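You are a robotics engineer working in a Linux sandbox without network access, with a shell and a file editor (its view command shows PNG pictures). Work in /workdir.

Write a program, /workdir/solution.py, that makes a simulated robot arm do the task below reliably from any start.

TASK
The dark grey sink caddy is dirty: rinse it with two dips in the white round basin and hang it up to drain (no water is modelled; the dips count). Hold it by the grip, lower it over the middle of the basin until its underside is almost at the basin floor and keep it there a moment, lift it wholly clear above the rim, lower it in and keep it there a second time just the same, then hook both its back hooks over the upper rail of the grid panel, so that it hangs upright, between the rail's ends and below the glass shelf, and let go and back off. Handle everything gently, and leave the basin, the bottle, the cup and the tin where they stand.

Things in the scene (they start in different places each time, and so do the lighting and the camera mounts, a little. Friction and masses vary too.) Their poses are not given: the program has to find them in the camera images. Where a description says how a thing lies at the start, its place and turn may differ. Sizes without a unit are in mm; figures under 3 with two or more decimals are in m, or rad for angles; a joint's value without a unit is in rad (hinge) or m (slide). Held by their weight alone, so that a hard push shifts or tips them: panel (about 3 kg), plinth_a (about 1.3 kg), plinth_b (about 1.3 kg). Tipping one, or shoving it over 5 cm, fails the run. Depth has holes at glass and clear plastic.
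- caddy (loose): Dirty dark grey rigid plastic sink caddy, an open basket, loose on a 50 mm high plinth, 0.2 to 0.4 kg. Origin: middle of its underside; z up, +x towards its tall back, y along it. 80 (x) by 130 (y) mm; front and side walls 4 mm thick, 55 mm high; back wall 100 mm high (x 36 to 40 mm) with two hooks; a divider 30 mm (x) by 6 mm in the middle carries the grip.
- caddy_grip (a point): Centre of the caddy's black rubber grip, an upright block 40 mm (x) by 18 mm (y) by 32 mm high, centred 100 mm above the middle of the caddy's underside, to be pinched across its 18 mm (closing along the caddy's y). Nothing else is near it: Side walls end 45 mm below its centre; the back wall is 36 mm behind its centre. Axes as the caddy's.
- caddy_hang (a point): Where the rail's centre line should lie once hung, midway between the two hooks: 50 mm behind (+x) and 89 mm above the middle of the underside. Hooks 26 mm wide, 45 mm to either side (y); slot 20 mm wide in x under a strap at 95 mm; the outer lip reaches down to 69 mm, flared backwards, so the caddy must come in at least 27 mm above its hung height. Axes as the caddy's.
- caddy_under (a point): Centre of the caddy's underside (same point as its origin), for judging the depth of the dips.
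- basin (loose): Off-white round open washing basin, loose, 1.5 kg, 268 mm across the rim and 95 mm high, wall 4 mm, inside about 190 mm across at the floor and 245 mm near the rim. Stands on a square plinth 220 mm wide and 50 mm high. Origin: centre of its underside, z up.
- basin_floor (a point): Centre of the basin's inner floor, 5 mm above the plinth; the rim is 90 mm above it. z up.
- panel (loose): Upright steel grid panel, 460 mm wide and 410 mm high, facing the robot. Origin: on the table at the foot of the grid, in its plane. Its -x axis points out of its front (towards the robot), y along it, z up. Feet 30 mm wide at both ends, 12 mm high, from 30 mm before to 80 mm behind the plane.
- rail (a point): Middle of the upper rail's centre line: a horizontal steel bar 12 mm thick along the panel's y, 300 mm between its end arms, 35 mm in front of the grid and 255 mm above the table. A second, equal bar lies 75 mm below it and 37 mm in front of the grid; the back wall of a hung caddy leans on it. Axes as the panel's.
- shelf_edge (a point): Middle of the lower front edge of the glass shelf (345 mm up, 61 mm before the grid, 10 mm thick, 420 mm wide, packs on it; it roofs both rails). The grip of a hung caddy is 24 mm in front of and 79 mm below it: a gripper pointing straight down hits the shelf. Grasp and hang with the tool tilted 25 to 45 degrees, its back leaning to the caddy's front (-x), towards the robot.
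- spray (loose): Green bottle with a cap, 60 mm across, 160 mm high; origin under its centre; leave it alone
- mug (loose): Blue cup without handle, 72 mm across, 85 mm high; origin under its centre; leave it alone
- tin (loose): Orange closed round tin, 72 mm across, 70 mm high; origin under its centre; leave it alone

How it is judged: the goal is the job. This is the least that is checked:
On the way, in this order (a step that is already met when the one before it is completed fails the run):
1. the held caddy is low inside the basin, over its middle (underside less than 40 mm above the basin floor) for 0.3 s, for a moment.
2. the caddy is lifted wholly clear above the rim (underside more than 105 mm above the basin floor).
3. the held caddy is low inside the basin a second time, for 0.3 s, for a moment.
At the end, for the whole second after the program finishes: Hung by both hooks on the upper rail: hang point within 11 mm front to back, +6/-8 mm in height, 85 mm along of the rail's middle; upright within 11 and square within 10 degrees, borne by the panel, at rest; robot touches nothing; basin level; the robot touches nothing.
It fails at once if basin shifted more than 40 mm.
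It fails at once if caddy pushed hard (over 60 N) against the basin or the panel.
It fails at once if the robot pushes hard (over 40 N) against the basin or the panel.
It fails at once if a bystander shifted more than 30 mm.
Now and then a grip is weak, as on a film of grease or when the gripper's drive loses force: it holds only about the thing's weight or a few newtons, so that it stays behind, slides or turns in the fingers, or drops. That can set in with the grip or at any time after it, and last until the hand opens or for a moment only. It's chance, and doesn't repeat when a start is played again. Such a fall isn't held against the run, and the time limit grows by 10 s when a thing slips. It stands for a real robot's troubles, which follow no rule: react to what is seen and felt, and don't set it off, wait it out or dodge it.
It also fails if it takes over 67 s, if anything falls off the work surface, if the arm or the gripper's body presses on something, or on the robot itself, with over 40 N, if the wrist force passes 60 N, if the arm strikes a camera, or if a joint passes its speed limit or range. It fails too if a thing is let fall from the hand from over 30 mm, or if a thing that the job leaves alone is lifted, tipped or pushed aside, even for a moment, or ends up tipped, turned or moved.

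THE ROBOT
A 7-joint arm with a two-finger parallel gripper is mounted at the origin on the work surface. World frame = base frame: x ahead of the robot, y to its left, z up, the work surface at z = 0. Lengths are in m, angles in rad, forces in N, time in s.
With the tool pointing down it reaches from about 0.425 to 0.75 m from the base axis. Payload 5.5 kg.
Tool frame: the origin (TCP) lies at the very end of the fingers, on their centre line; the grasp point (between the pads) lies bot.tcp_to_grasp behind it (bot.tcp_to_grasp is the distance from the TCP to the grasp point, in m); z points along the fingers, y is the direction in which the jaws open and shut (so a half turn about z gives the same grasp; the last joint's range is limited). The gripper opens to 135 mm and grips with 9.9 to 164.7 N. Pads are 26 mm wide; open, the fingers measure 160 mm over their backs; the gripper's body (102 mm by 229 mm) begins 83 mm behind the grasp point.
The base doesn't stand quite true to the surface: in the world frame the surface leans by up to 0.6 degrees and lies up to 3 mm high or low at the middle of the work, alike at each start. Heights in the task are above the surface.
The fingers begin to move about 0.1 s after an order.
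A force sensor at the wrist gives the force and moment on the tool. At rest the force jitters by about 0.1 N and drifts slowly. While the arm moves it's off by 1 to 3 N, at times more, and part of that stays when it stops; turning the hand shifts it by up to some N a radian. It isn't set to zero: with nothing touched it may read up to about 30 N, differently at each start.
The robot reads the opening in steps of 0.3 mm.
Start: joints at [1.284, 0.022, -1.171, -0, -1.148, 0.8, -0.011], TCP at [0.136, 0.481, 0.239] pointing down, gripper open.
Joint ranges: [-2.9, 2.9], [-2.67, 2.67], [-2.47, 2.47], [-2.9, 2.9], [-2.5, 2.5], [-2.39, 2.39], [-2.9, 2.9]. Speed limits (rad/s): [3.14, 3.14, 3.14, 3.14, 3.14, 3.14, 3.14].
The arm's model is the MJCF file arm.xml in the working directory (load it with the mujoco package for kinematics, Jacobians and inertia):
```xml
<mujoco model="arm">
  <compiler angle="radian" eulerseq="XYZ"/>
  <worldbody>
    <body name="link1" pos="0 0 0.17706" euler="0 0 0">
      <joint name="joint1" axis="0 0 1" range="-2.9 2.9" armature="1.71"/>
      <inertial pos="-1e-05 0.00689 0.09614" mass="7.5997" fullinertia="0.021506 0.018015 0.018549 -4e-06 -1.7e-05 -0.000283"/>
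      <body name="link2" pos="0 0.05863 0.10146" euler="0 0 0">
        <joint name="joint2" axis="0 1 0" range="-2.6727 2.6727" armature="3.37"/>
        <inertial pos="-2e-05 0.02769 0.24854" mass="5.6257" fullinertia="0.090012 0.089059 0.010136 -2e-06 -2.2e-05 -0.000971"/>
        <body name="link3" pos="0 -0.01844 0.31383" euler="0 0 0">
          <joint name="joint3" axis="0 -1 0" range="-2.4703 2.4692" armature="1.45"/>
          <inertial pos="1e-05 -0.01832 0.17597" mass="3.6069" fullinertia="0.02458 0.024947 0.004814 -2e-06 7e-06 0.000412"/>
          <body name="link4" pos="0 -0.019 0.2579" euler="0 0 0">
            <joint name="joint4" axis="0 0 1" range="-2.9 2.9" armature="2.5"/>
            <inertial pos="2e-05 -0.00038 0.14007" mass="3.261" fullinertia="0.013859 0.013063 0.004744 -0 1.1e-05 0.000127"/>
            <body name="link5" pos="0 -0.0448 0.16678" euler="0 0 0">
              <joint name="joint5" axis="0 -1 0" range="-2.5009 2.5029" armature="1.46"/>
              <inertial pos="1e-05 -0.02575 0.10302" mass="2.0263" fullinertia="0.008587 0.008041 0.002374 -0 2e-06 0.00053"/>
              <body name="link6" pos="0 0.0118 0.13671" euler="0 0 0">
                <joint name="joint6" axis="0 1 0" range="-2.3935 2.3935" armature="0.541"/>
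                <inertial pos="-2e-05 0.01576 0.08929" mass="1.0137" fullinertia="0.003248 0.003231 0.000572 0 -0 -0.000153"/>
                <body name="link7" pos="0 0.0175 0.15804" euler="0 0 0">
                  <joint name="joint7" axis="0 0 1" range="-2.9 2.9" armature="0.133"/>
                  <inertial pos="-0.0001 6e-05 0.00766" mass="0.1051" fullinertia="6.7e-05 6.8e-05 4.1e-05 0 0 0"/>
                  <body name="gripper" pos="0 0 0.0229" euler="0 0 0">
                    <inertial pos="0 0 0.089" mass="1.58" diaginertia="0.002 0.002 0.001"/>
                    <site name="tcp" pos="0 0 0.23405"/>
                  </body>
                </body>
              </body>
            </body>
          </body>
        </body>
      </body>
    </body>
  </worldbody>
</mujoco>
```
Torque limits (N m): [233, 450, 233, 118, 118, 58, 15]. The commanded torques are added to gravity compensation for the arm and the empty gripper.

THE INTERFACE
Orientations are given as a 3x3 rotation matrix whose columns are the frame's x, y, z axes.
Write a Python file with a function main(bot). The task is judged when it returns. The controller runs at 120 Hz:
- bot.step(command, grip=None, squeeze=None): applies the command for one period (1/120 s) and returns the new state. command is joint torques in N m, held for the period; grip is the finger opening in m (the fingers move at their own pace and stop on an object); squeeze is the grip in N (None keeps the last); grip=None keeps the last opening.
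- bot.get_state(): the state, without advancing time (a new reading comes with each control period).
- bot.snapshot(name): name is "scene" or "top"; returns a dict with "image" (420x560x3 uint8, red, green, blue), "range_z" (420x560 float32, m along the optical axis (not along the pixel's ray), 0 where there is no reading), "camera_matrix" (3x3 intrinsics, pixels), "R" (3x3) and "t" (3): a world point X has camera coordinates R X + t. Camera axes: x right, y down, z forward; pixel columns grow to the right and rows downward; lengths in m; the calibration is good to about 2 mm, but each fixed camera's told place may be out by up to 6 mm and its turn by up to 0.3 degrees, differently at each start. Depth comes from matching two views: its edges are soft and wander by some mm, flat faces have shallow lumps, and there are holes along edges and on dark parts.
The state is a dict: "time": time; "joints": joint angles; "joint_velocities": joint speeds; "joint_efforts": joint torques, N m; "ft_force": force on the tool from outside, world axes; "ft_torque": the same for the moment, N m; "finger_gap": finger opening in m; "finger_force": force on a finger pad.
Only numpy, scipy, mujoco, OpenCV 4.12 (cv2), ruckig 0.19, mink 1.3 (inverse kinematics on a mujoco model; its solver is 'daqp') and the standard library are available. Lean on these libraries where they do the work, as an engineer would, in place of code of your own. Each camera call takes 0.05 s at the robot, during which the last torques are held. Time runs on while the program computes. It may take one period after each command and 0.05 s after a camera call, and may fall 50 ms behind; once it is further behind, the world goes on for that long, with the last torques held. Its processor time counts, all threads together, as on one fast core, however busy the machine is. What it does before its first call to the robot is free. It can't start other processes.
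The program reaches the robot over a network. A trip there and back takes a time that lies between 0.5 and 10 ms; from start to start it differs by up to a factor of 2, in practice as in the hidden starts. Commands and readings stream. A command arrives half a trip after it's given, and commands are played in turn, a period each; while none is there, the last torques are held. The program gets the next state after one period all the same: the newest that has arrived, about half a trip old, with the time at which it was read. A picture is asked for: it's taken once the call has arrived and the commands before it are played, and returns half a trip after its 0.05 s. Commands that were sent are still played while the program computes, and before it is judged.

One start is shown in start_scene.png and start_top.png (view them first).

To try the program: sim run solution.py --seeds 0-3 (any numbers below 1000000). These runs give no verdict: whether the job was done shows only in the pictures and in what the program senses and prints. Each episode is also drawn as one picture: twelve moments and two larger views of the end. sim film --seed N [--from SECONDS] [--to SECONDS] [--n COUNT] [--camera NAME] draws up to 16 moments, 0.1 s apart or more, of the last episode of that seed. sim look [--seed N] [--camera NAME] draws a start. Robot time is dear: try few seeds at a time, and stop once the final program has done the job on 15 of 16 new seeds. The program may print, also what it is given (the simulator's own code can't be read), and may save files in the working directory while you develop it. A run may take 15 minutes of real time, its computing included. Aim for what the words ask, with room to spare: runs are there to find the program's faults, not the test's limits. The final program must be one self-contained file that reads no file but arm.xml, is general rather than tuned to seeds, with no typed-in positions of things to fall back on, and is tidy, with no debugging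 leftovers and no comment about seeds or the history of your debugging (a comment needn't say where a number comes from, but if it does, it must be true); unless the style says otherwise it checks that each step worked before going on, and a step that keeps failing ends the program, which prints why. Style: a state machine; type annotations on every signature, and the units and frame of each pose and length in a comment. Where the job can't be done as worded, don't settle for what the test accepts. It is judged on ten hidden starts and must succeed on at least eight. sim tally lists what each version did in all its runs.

View /workdir/start_scene.png

View /workdir/start_top.png

```bash
cd /workdir; ls -la; cat arm.xml | head -5; sim --help; sim run --help; sim look --help; sim film --help; nproc; python -V
```

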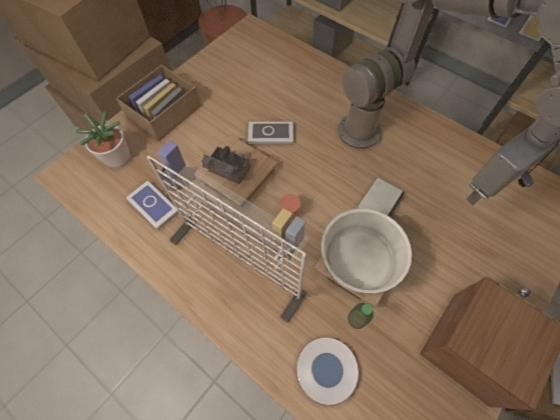

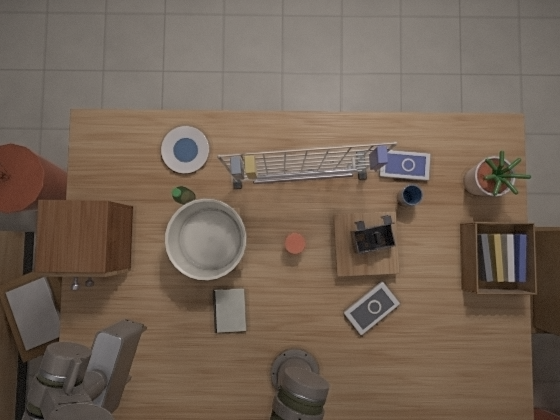

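```text
total 620
drwxr-xr-x  3 agent agent   4096 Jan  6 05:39 .
drwxr-xr-x 23 root  root    4096 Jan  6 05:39 ..
-rw-r--r--  1 agent agent   2418 Jan  1  1970 arm.xml
drwxr-xr-x  2 agent agent   4096 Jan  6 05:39 pics
-rw-r--r--  1 agent agent 321204 Jan  1  1970 start_scene.png
-rw-r--r--  1 agent agent 292669 Jan  1  1970 start_top.png
<mujoco model="arm">
  <compiler angle="radian" eulerseq="XYZ"/>
  <worldbody>
    <body name="link1" pos="0 0 0.17706" euler="0 0 0">
      <joint name="joint1" axis="0 0 1" range="-2.9 2.9" armature="1.71"/>
usage: sim [-h] {run,look,film,tally} ...

positional arguments:
  {run,look,film,tally}

options:
  -h, --help            show this help message and exit
usage: sim run [-h] [--seeds SEEDS] [--film] program

positional arguments:
  program

options:
  -h, --help     show this help message and exit
  --seeds SEEDS
  --film
usage: sim look [-h] [--seed SEED] [--camera CAMERA]

options:
  -h, --help       show this help message and exit
  --seed SEED
  --camera CAMERA
usage: sim film [-h] [--seed SEED] [--from START] [--to STOP] [--n N]
                [--camera CAMERA]

options:
  -h, --help       show this help message and exit
  --seed SEED
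  --from START
  --to STOP
  --n N
  --camera CAMERA
4
Python 3.13.15
```

```bash
cd /workdir; mkdir -p data; cat > cap.py <<'E'
import numpy as np, pickle, os, time
def main(bot):
    s=bot.get_state(); print(s, bot.tcp_to_grasp, [a for a in dir(bot) if not a.startswith('_')])
    d={}
    for k in range(3):
        for n in ("scene","top"):
            d[n,k]=bot.snapshot(n)
    print(bot.get_state()['time'])
    print(d['top',0]['camera_matrix'],d['top',0]['R'],d['top',0]['t'],d['scene',0]['camera_matrix'],d['scene',0]['R'],d['scene',0]['t'])
    fn='data/%d.pkl'%time.time_ns()
    pickle.dump(d,open(fn,'wb')); print(fn)
E
sim run cap.py --seeds 0-7; ls -la data pics; python -c "import matplotlib; print('mpl')"; pip list 2>/dev/null
```

```text
seed 0: ran (1.62 s)
  peaks (forces smoothed over 0.04 s; joint_speed as a share of its limit): {'wrist_N': 0.08, 'joint_speed': 0.0}
  printed:
    {'time': 0.0, 'joints': array([ 1.28357251e+00,  2.29620768e-02, -1.17151122e+00,  8.41973800e-05,
           -1.14815442e+00,  8.00131306e-01, -1.13465365e-02]), 'joint_velocities': array([-2.99458375e-03, -1.24103209e-03, -2.46886288e-03, -9.71966684e-05,
            1.40572318e-03,  4.58535310e-03,  4.54265299e-04]), 'joint_efforts': array([-5.51760421e-02, -3.99359922e+01,  3.95954421e+01, -1.70363528e+00,
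            4.16260962e+00, -6.58379101e-02,  4.01765121e-03]), 'ft_force': array([ 2.39018111,  4.22177534, -7.04773354]), 'ft_torque': array([ 0.17866275, -0.02490353,  0.04443377]), 'finger_force': 0.0, 'finger_gap': 0.135177} 0.0115 ['PlanningError', 'get_state', 'snapshot', 'step', 'tcp_to_grasp']
    0.3167
    [[375.32431485   0.         280.66424013]
     [  0.         375.32431485 214.30757126]
     [  0.           0.           1.        ]] [[-0.00732897 -0.99991207  0.01105134]
     [-0.995691    0.00627546 -0.09252059]
     [ 0.0924431  -0.0116818  -0.99564944]] [0.03266928 0.58381066 1.29343645] [[354.73143896   0.         281.91451479]
     [  0.         354.73143896 207.43218986]
     [  0.           0.           1.        ]] [[-0.63373624  0.7735473   0.00171765]
     [ 0.69553015  0.57078892 -0.43639181]
     [-0.33855013 -0.27536263 -0.8997551 ]] [ 0.31326379 -0.3239375   1.46062117]
    data/1799213975317856923.pkl
seed 1: ran (1.62 s)
  peaks (forces smoothed over 0.04 s; joint_speed as a share of its limit): {'wrist_N': 0.08, 'joint_speed': 0.0}
  printed:
    {'time': 0.0, 'joints': array([ 1.28360678e+00,  2.29934926e-02, -1.17155903e+00,  5.00756221e-05,
           -1.14814474e+00,  8.00221978e-01, -1.14142929e-02]), 'joint_velocities': array([-0.00255955, -0.0001362 ,  0.003207  ,  0.00247644,  0.00177916,
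            0.00232719,  0.00130658]), 'joint_efforts': array([-5.45934296e-02, -3.99316570e+01,  3.95975262e+01, -1.69847472e+00,
            4.16647135e+00, -6.41728930e-02,  3.94977378e-03]), 'ft_force': array([ 0.52587576, -4.29008145, -1.82451254]), 'ft_torque': array([ 0.00617956, -0.02444323,  0.04743767]), 'finger_force': 0.0, 'finger_gap': 0.135177} 0.0115 ['PlanningError', 'get_state', 'snapshot', 'step', 'tcp_to_grasp']
    0.3167
    [[375.32431485   0.         280.66424013]
     [  0.         375.32431485 214.30757126]
     [  0.           0.           1.        ]] [[-0.02008874 -0.99977896  0.00620268]
     [-0.99458482  0.01935087 -0.1021106 ]
     [ 0.101968   -0.00822036 -0.99475371]] [0.05534085 0.58016644 1.31044777] [[354.73143896   0.         281.91451479]
     [  0.         354.73143896 207.43218986]
     [  0.           0.           1.        ]] [[-0.58700421  0.8095829  -0.00126101]
     [ 0.72999384  0.5286218  -0.43320663]
     [-0.35005008 -0.25521465 -0.90129375]] [ 0.28056563 -0.35179132  1.42701184]
    data/1799213975215096719.pkl
seed 2: ran (1.62 s)
  peaks (forces smoothed over 0.04 s; joint_speed as a share of its limit): {'wrist_N': 0.08, 'joint_speed': 0.0}
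  printed:
    {'time': 0.0, 'joints': array([ 1.28365293e+00,  2.29946659e-02, -1.17153698e+00,  8.10006981e-05,
           -1.14818203e+00,  8.00249480e-01, -1.13914475e-02]), 'joint_velocities': array([ 0.00183489,  0.00105077,  0.00177779, -0.00226604,  0.00141191,
            0.00080922,  0.00038697]), 'joint_efforts': array([-5.52542506e-02, -3.99356362e+01,  3.95910469e+01, -1.70368256e+00,
            4.16379729e+00, -6.55436868e-02, -6.71543193e-04]), 'ft_force': array([-0.18203484, -1.41663154, -6.11878848]), 'ft_torque': array([-0.02239261, -0.08553188,  0.01951226]), 'finger_force': 0.0, 'finger_gap': 0.135177} 0.0115 ['PlanningError', 'get_state', 'snapshot', 'step', 'tcp_to_grasp']
    0.3167
    [[375.32431485   0.         280.66424013]
     [  0.         375.32431485 214.30757126]
     [  0.           0.           1.        ]] [[ 0.01463853 -0.99927562  0.03512764]
     [-0.99513137 -0.01798425 -0.09690263]
     [ 0.09746418 -0.03353811 -0.99467378]] [0.01710945 0.58755204 1.31828527] [[354.73143896   0.         281.91451479]
     [  0.         354.73143896 207.43218986]
     [  0.           0.           1.        ]] [[-0.62943505  0.77691426 -0.01468844]
     [ 0.6980939   0.55707263 -0.44981663]
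     [-0.34128643 -0.29338426 -0.89300014]] [ 0.33462225 -0.32908475  1.45697356]
    data/1799213975187489270.pkl
seed 3: ran (1.62 s)
  peaks (forces smoothed over 0.04 s; joint_speed as a share of its limit): {'wrist_N': 0.08, 'joint_speed': 0.0}
  printed:
    {'time': 0.0, 'joints': array([ 1.28361968e+00,  2.29884979e-02, -1.17157122e+00,  7.71050443e-05,
           -1.14809860e+00,  8.00203916e-01, -1.13806382e-02]), 'joint_velocities': array([ 2.81997492e-04,  1.63791708e-03, -5.92139854e-04, -1.57337339e-03,
           -2.94014873e-05, -1.74110626e-03, -9.90343505e-07]), 'joint_efforts': array([-5.08529019e-02, -3.99337849e+01,  3.95933103e+01, -1.70764169e+00,
            4.16368458e+00, -6.30274332e-02,  4.85454666e-03]), 'ft_force': array([2.07337246, 0.17115837, 0.54422068]), 'ft_torque': array([-0.00337001, -0.0265583 ,  0.01114868]), 'finger_force': 0.0, 'finger_gap': 0.135177} 0.0115 ['PlanningError', 'get_state', 'snapshot', 'step', 'tcp_to_grasp']
    0.3167
    [[375.32431485   0.         280.66424013]
     [  0.         375.32431485 214.30757126]
     [  0.           0.           1.        ]] [[ 2.33710735e-02 -9.99726763e-01  4.39547745e-04]
     [-9.97467172e-01 -2.33477901e-02 -6.71872127e-02]
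     [ 6.71791171e-02  1.13180284e-03 -9.97740289e-01]] [0.04350963 0.56104009 1.33396519] [[354.73143896   0.         281.91451479]
     [  0.         354.73143896 207.43218986]
     [  0.           0.           1.        ]] [[-0.61762156  0.7864076  -0.01032915]
     [ 0.70819799  0.55039011 -0.4421836 ]
     [-0.34205148 -0.2804172  -0.89686508]] [ 0.32683825 -0.33538784  1.45429644]
    data/1799213975171551341.pkl
seed 4: ran (1.62 s)
  peaks (forces smoothed over 0.04 s; joint_speed as a share of its limit): {'wrist_N': 0.08, 'joint_speed': 0.0}
  printed:
    {'time': 0.0, 'joints': array([ 1.28361486e+00,  2.29949358e-02, -1.17154666e+00,  1.04591827e-04,
           -1.14813758e+00,  8.00201579e-01, -1.14550272e-02]), 'joint_velocities': array([-8.79764977e-04, -1.33004224e-03, -1.37082703e-03,  6.04427653e-04,
            1.11158769e-03, -5.26912776e-04, -8.70378556e-06]), 'joint_efforts': array([-5.36984921e-02, -3.99391447e+01,  3.95917260e+01, -1.70288754e+00,
            4.16171245e+00, -5.98364962e-02, -1.72174265e-03]), 'ft_force': array([-5.36371828, -0.61189439, -1.52858755]), 'ft_torque': array([-0.02894021,  0.15277015,  0.06712322]), 'finger_force': 0.0, 'finger_gap': 0.135177} 0.0115 ['PlanningError', 'get_state', 'snapshot', 'step', 'tcp_to_grasp']
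    0.3167
    [[375.32431485   0.         280.66424013]
     [  0.         375.32431485 214.30757126]
     [  0.           0.           1.        ]] [[ 0.01198207 -0.99991198 -0.00569807]
     [-0.99439653 -0.01131702 -0.10510692]
     [ 0.10503318  0.00692554 -0.9944446 ]] [0.04424316 0.58712726 1.31129615] [[354.73143896   0.         281.91451479]
     [  0.         354.73143896 207.43218986]
     [  0.           0.           1.        ]] [[-0.59323315  0.80498818 -0.0082738 ]
     [ 0.71764423  0.52415249 -0.45853127]
     [-0.36477552 -0.27795359 -0.88863976]] [ 0.27374182 -0.32815154  1.47079208]
    data/1799213979025187332.pkl
seed 5: ran (1.62 s)
  peaks (forces smoothed over 0.04 s; joint_speed as a share of its limit): {'wrist_N': 0.08, 'joint_speed': 0.0}
  printed:
    {'time': 0.0, 'joints': array([ 1.28362226e+00,  2.29585875e-02, -1.17155557e+00,  2.48290109e-05,
           -1.14813107e+00,  8.00158506e-01, -1.14654097e-02]), 'joint_velocities': array([-0.0014788 , -0.00264605,  0.00089961, -0.00014357,  0.00128192,
           -0.0036831 , -0.00173355]), 'joint_efforts': array([-5.18902948e-02, -3.99401977e+01,  3.95956993e+01, -1.70963715e+00,
            4.16093015e+00, -6.66203245e-02,  5.78677708e-03]), 'ft_force': array([ 0.81126802, -4.90932356, -1.01590013]), 'ft_torque': array([-0.31568914, -0.00945655, -0.19692282]), 'finger_force': 0.0, 'finger_gap': 0.135177} 0.0115 ['PlanningError', 'get_state', 'snapshot', 'step', 'tcp_to_grasp']
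    0.3167
    [[375.32431485   0.         280.66424013]
     [  0.         375.32431485 214.30757126]
     [  0.           0.           1.        ]] [[-0.01612584 -0.99952224  0.02636748]
     [-0.99602315  0.01374721 -0.08802787]
     [ 0.08762334 -0.02768215 -0.99576897]] [0.03824698 0.57085676 1.30969937] [[354.73143896   0.         281.91451479]
     [  0.         354.73143896 207.43218986]
     [  0.           0.           1.        ]] [[-0.65362253  0.75680369  0.0050755 ]
     [ 0.68022408  0.59039712 -0.43442655]
     [-0.33177218 -0.28049851 -0.90069296]] [ 0.3468812  -0.32204371  1.44325826]
    data/1799213978958137216.pkl
seed 6: ran (1.62 s)
  peaks (forces smoothed over 0.04 s; joint_speed as a share of its limit): {'wrist_N': 0.08, 'joint_speed': 0.0}
  printed:
    {'time': 0.0, 'joints': array([ 1.28356943e+00,  2.29529571e-02, -1.17155681e+00,  6.23987213e-05,
           -1.14819342e+00,  8.00243563e-01, -1.14060987e-02]), 'joint_velocities': array([ 0.0001765 , -0.00156294, -0.0009544 ,  0.00082448,  0.0005761 ,
           -0.00070867,  0.00027303]), 'joint_efforts': array([-5.00220398e-02, -3.99318817e+01,  3.95956271e+01, -1.70285758e+00,
            4.15901454e+00, -6.33215257e-02,  9.23028005e-04]), 'ft_force': array([-2.05009737,  5.73624149,  0.60778018]), 'ft_torque': array([ 0.18958657,  0.07425527, -0.05989207]), 'finger_force': 0.0, 'finger_gap': 0.135177} 0.0115 ['PlanningError', 'get_state', 'snapshot', 'step', 'tcp_to_grasp']
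    0.3167
    [[375.32431485   0.         280.66424013]
     [  0.         375.32431485 214.30757126]
     [  0.           0.           1.        ]] [[ 0.01273451 -0.99985122  0.01163519]
     [-0.99700689 -0.01358397 -0.07611009]
     [ 0.07625682 -0.01063114 -0.99703153]] [0.01874472 0.58393019 1.315655  ] [[354.73143896   0.         281.91451479]
     [  0.         354.73143896 207.43218986]
     [  0.           0.           1.        ]] [[-0.60824444  0.79373004 -0.00559741]
     [ 0.71816849  0.54731014 -0.42975067]
     [-0.33804249 -0.26541334 -0.90293025]] [ 0.29708469 -0.34557223  1.45275451]
    data/1799213979017086862.pkl
seed 7: ran (1.62 s)
  peaks (forces smoothed over 0.04 s; joint_speed as a share of its limit): {'wrist_N': 0.08, 'joint_speed': 0.0}
  printed:
    {'time': 0.0, 'joints': array([ 1.28358199e+00,  2.29961049e-02, -1.17156411e+00,  1.16647388e-05,
           -1.14813731e+00,  8.00169607e-01, -1.14079006e-02]), 'joint_velocities': array([ 0.00011505,  0.00025219,  0.00243631, -0.00180217,  0.00106687,
            0.00123289, -0.00112276]), 'joint_efforts': array([-4.62806604e-02, -3.99386423e+01,  3.95884170e+01, -1.69884582e+00,
            4.16139370e+00, -7.04986821e-02,  4.33627857e-03]), 'ft_force': array([ 1.2288451 , -4.00650423,  0.39937948]), 'ft_torque': array([-0.1001272 , -0.02818989, -0.00138544]), 'finger_force': 0.0, 'finger_gap': 0.135177} 0.0115 ['PlanningError', 'get_state', 'snapshot', 'step', 'tcp_to_grasp']
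    0.3167
    [[375.32431485   0.         280.66424013]
     [  0.         375.32431485 214.30757126]
     [  0.           0.           1.        ]] [[ 0.02976178 -0.99954594 -0.00470619]
     [-0.99404528 -0.02910358 -0.10500939]
     [ 0.10482474  0.00780343 -0.99446009]] [0.03848749 0.58136289 1.29251131] [[354.73143896   0.         281.91451479]
     [  0.         354.73143896 207.43218986]
     [  0.           0.           1.        ]] [[-0.62140864  0.78334569 -0.01486055]
     [ 0.70765896  0.55302589 -0.43975125]
     [-0.33625898 -0.28378143 -0.89799666]] [ 0.32751987 -0.3282685   1.41751555]
    data/1799213979023931242.pkl
8 run
data:
total 77224
drwxr-xr-x 2 agent agent    4096 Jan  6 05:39 .
drwxr-xr-x 4 agent agent    4096 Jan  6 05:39 ..
-rw-r--r-- 1 agent agent 9880890 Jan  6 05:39 1799213975171551341.pkl
-rw-r--r-- 1 agent agent 9880890 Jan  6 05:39 1799213975187489270.pkl
-rw-r--r-- 1 agent agent 9880890 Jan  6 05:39 1799213975215096719.pkl
-rw-r--r-- 1 agent agent 9880890 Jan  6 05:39 1799213975317856923.pkl
-rw-r--r-- 1 agent agent 9880890 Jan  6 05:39 1799213978958137216.pkl
-rw-r--r-- 1 agent agent 9880890 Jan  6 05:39 1799213979017086862.pkl
-rw-r--r-- 1 agent agent 9880890 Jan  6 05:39 1799213979023931242.pkl
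-rw-r--r-- 1 agent agent 9880890 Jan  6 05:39 1799213979025187332.pkl

pics:
total 8
drwxr-xr-x 2 agent agent 4096 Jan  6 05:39 .
drwxr-xr-x 4 agent agent 4096 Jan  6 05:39 ..
Traceback (most recent call last):
  File "<string>", line 1, in <module>
    import matplotlib; print('mpl')
    ^^^^^^^^^^^^^^^^^
ModuleNotFoundError: No module named 'matplotlib'
```

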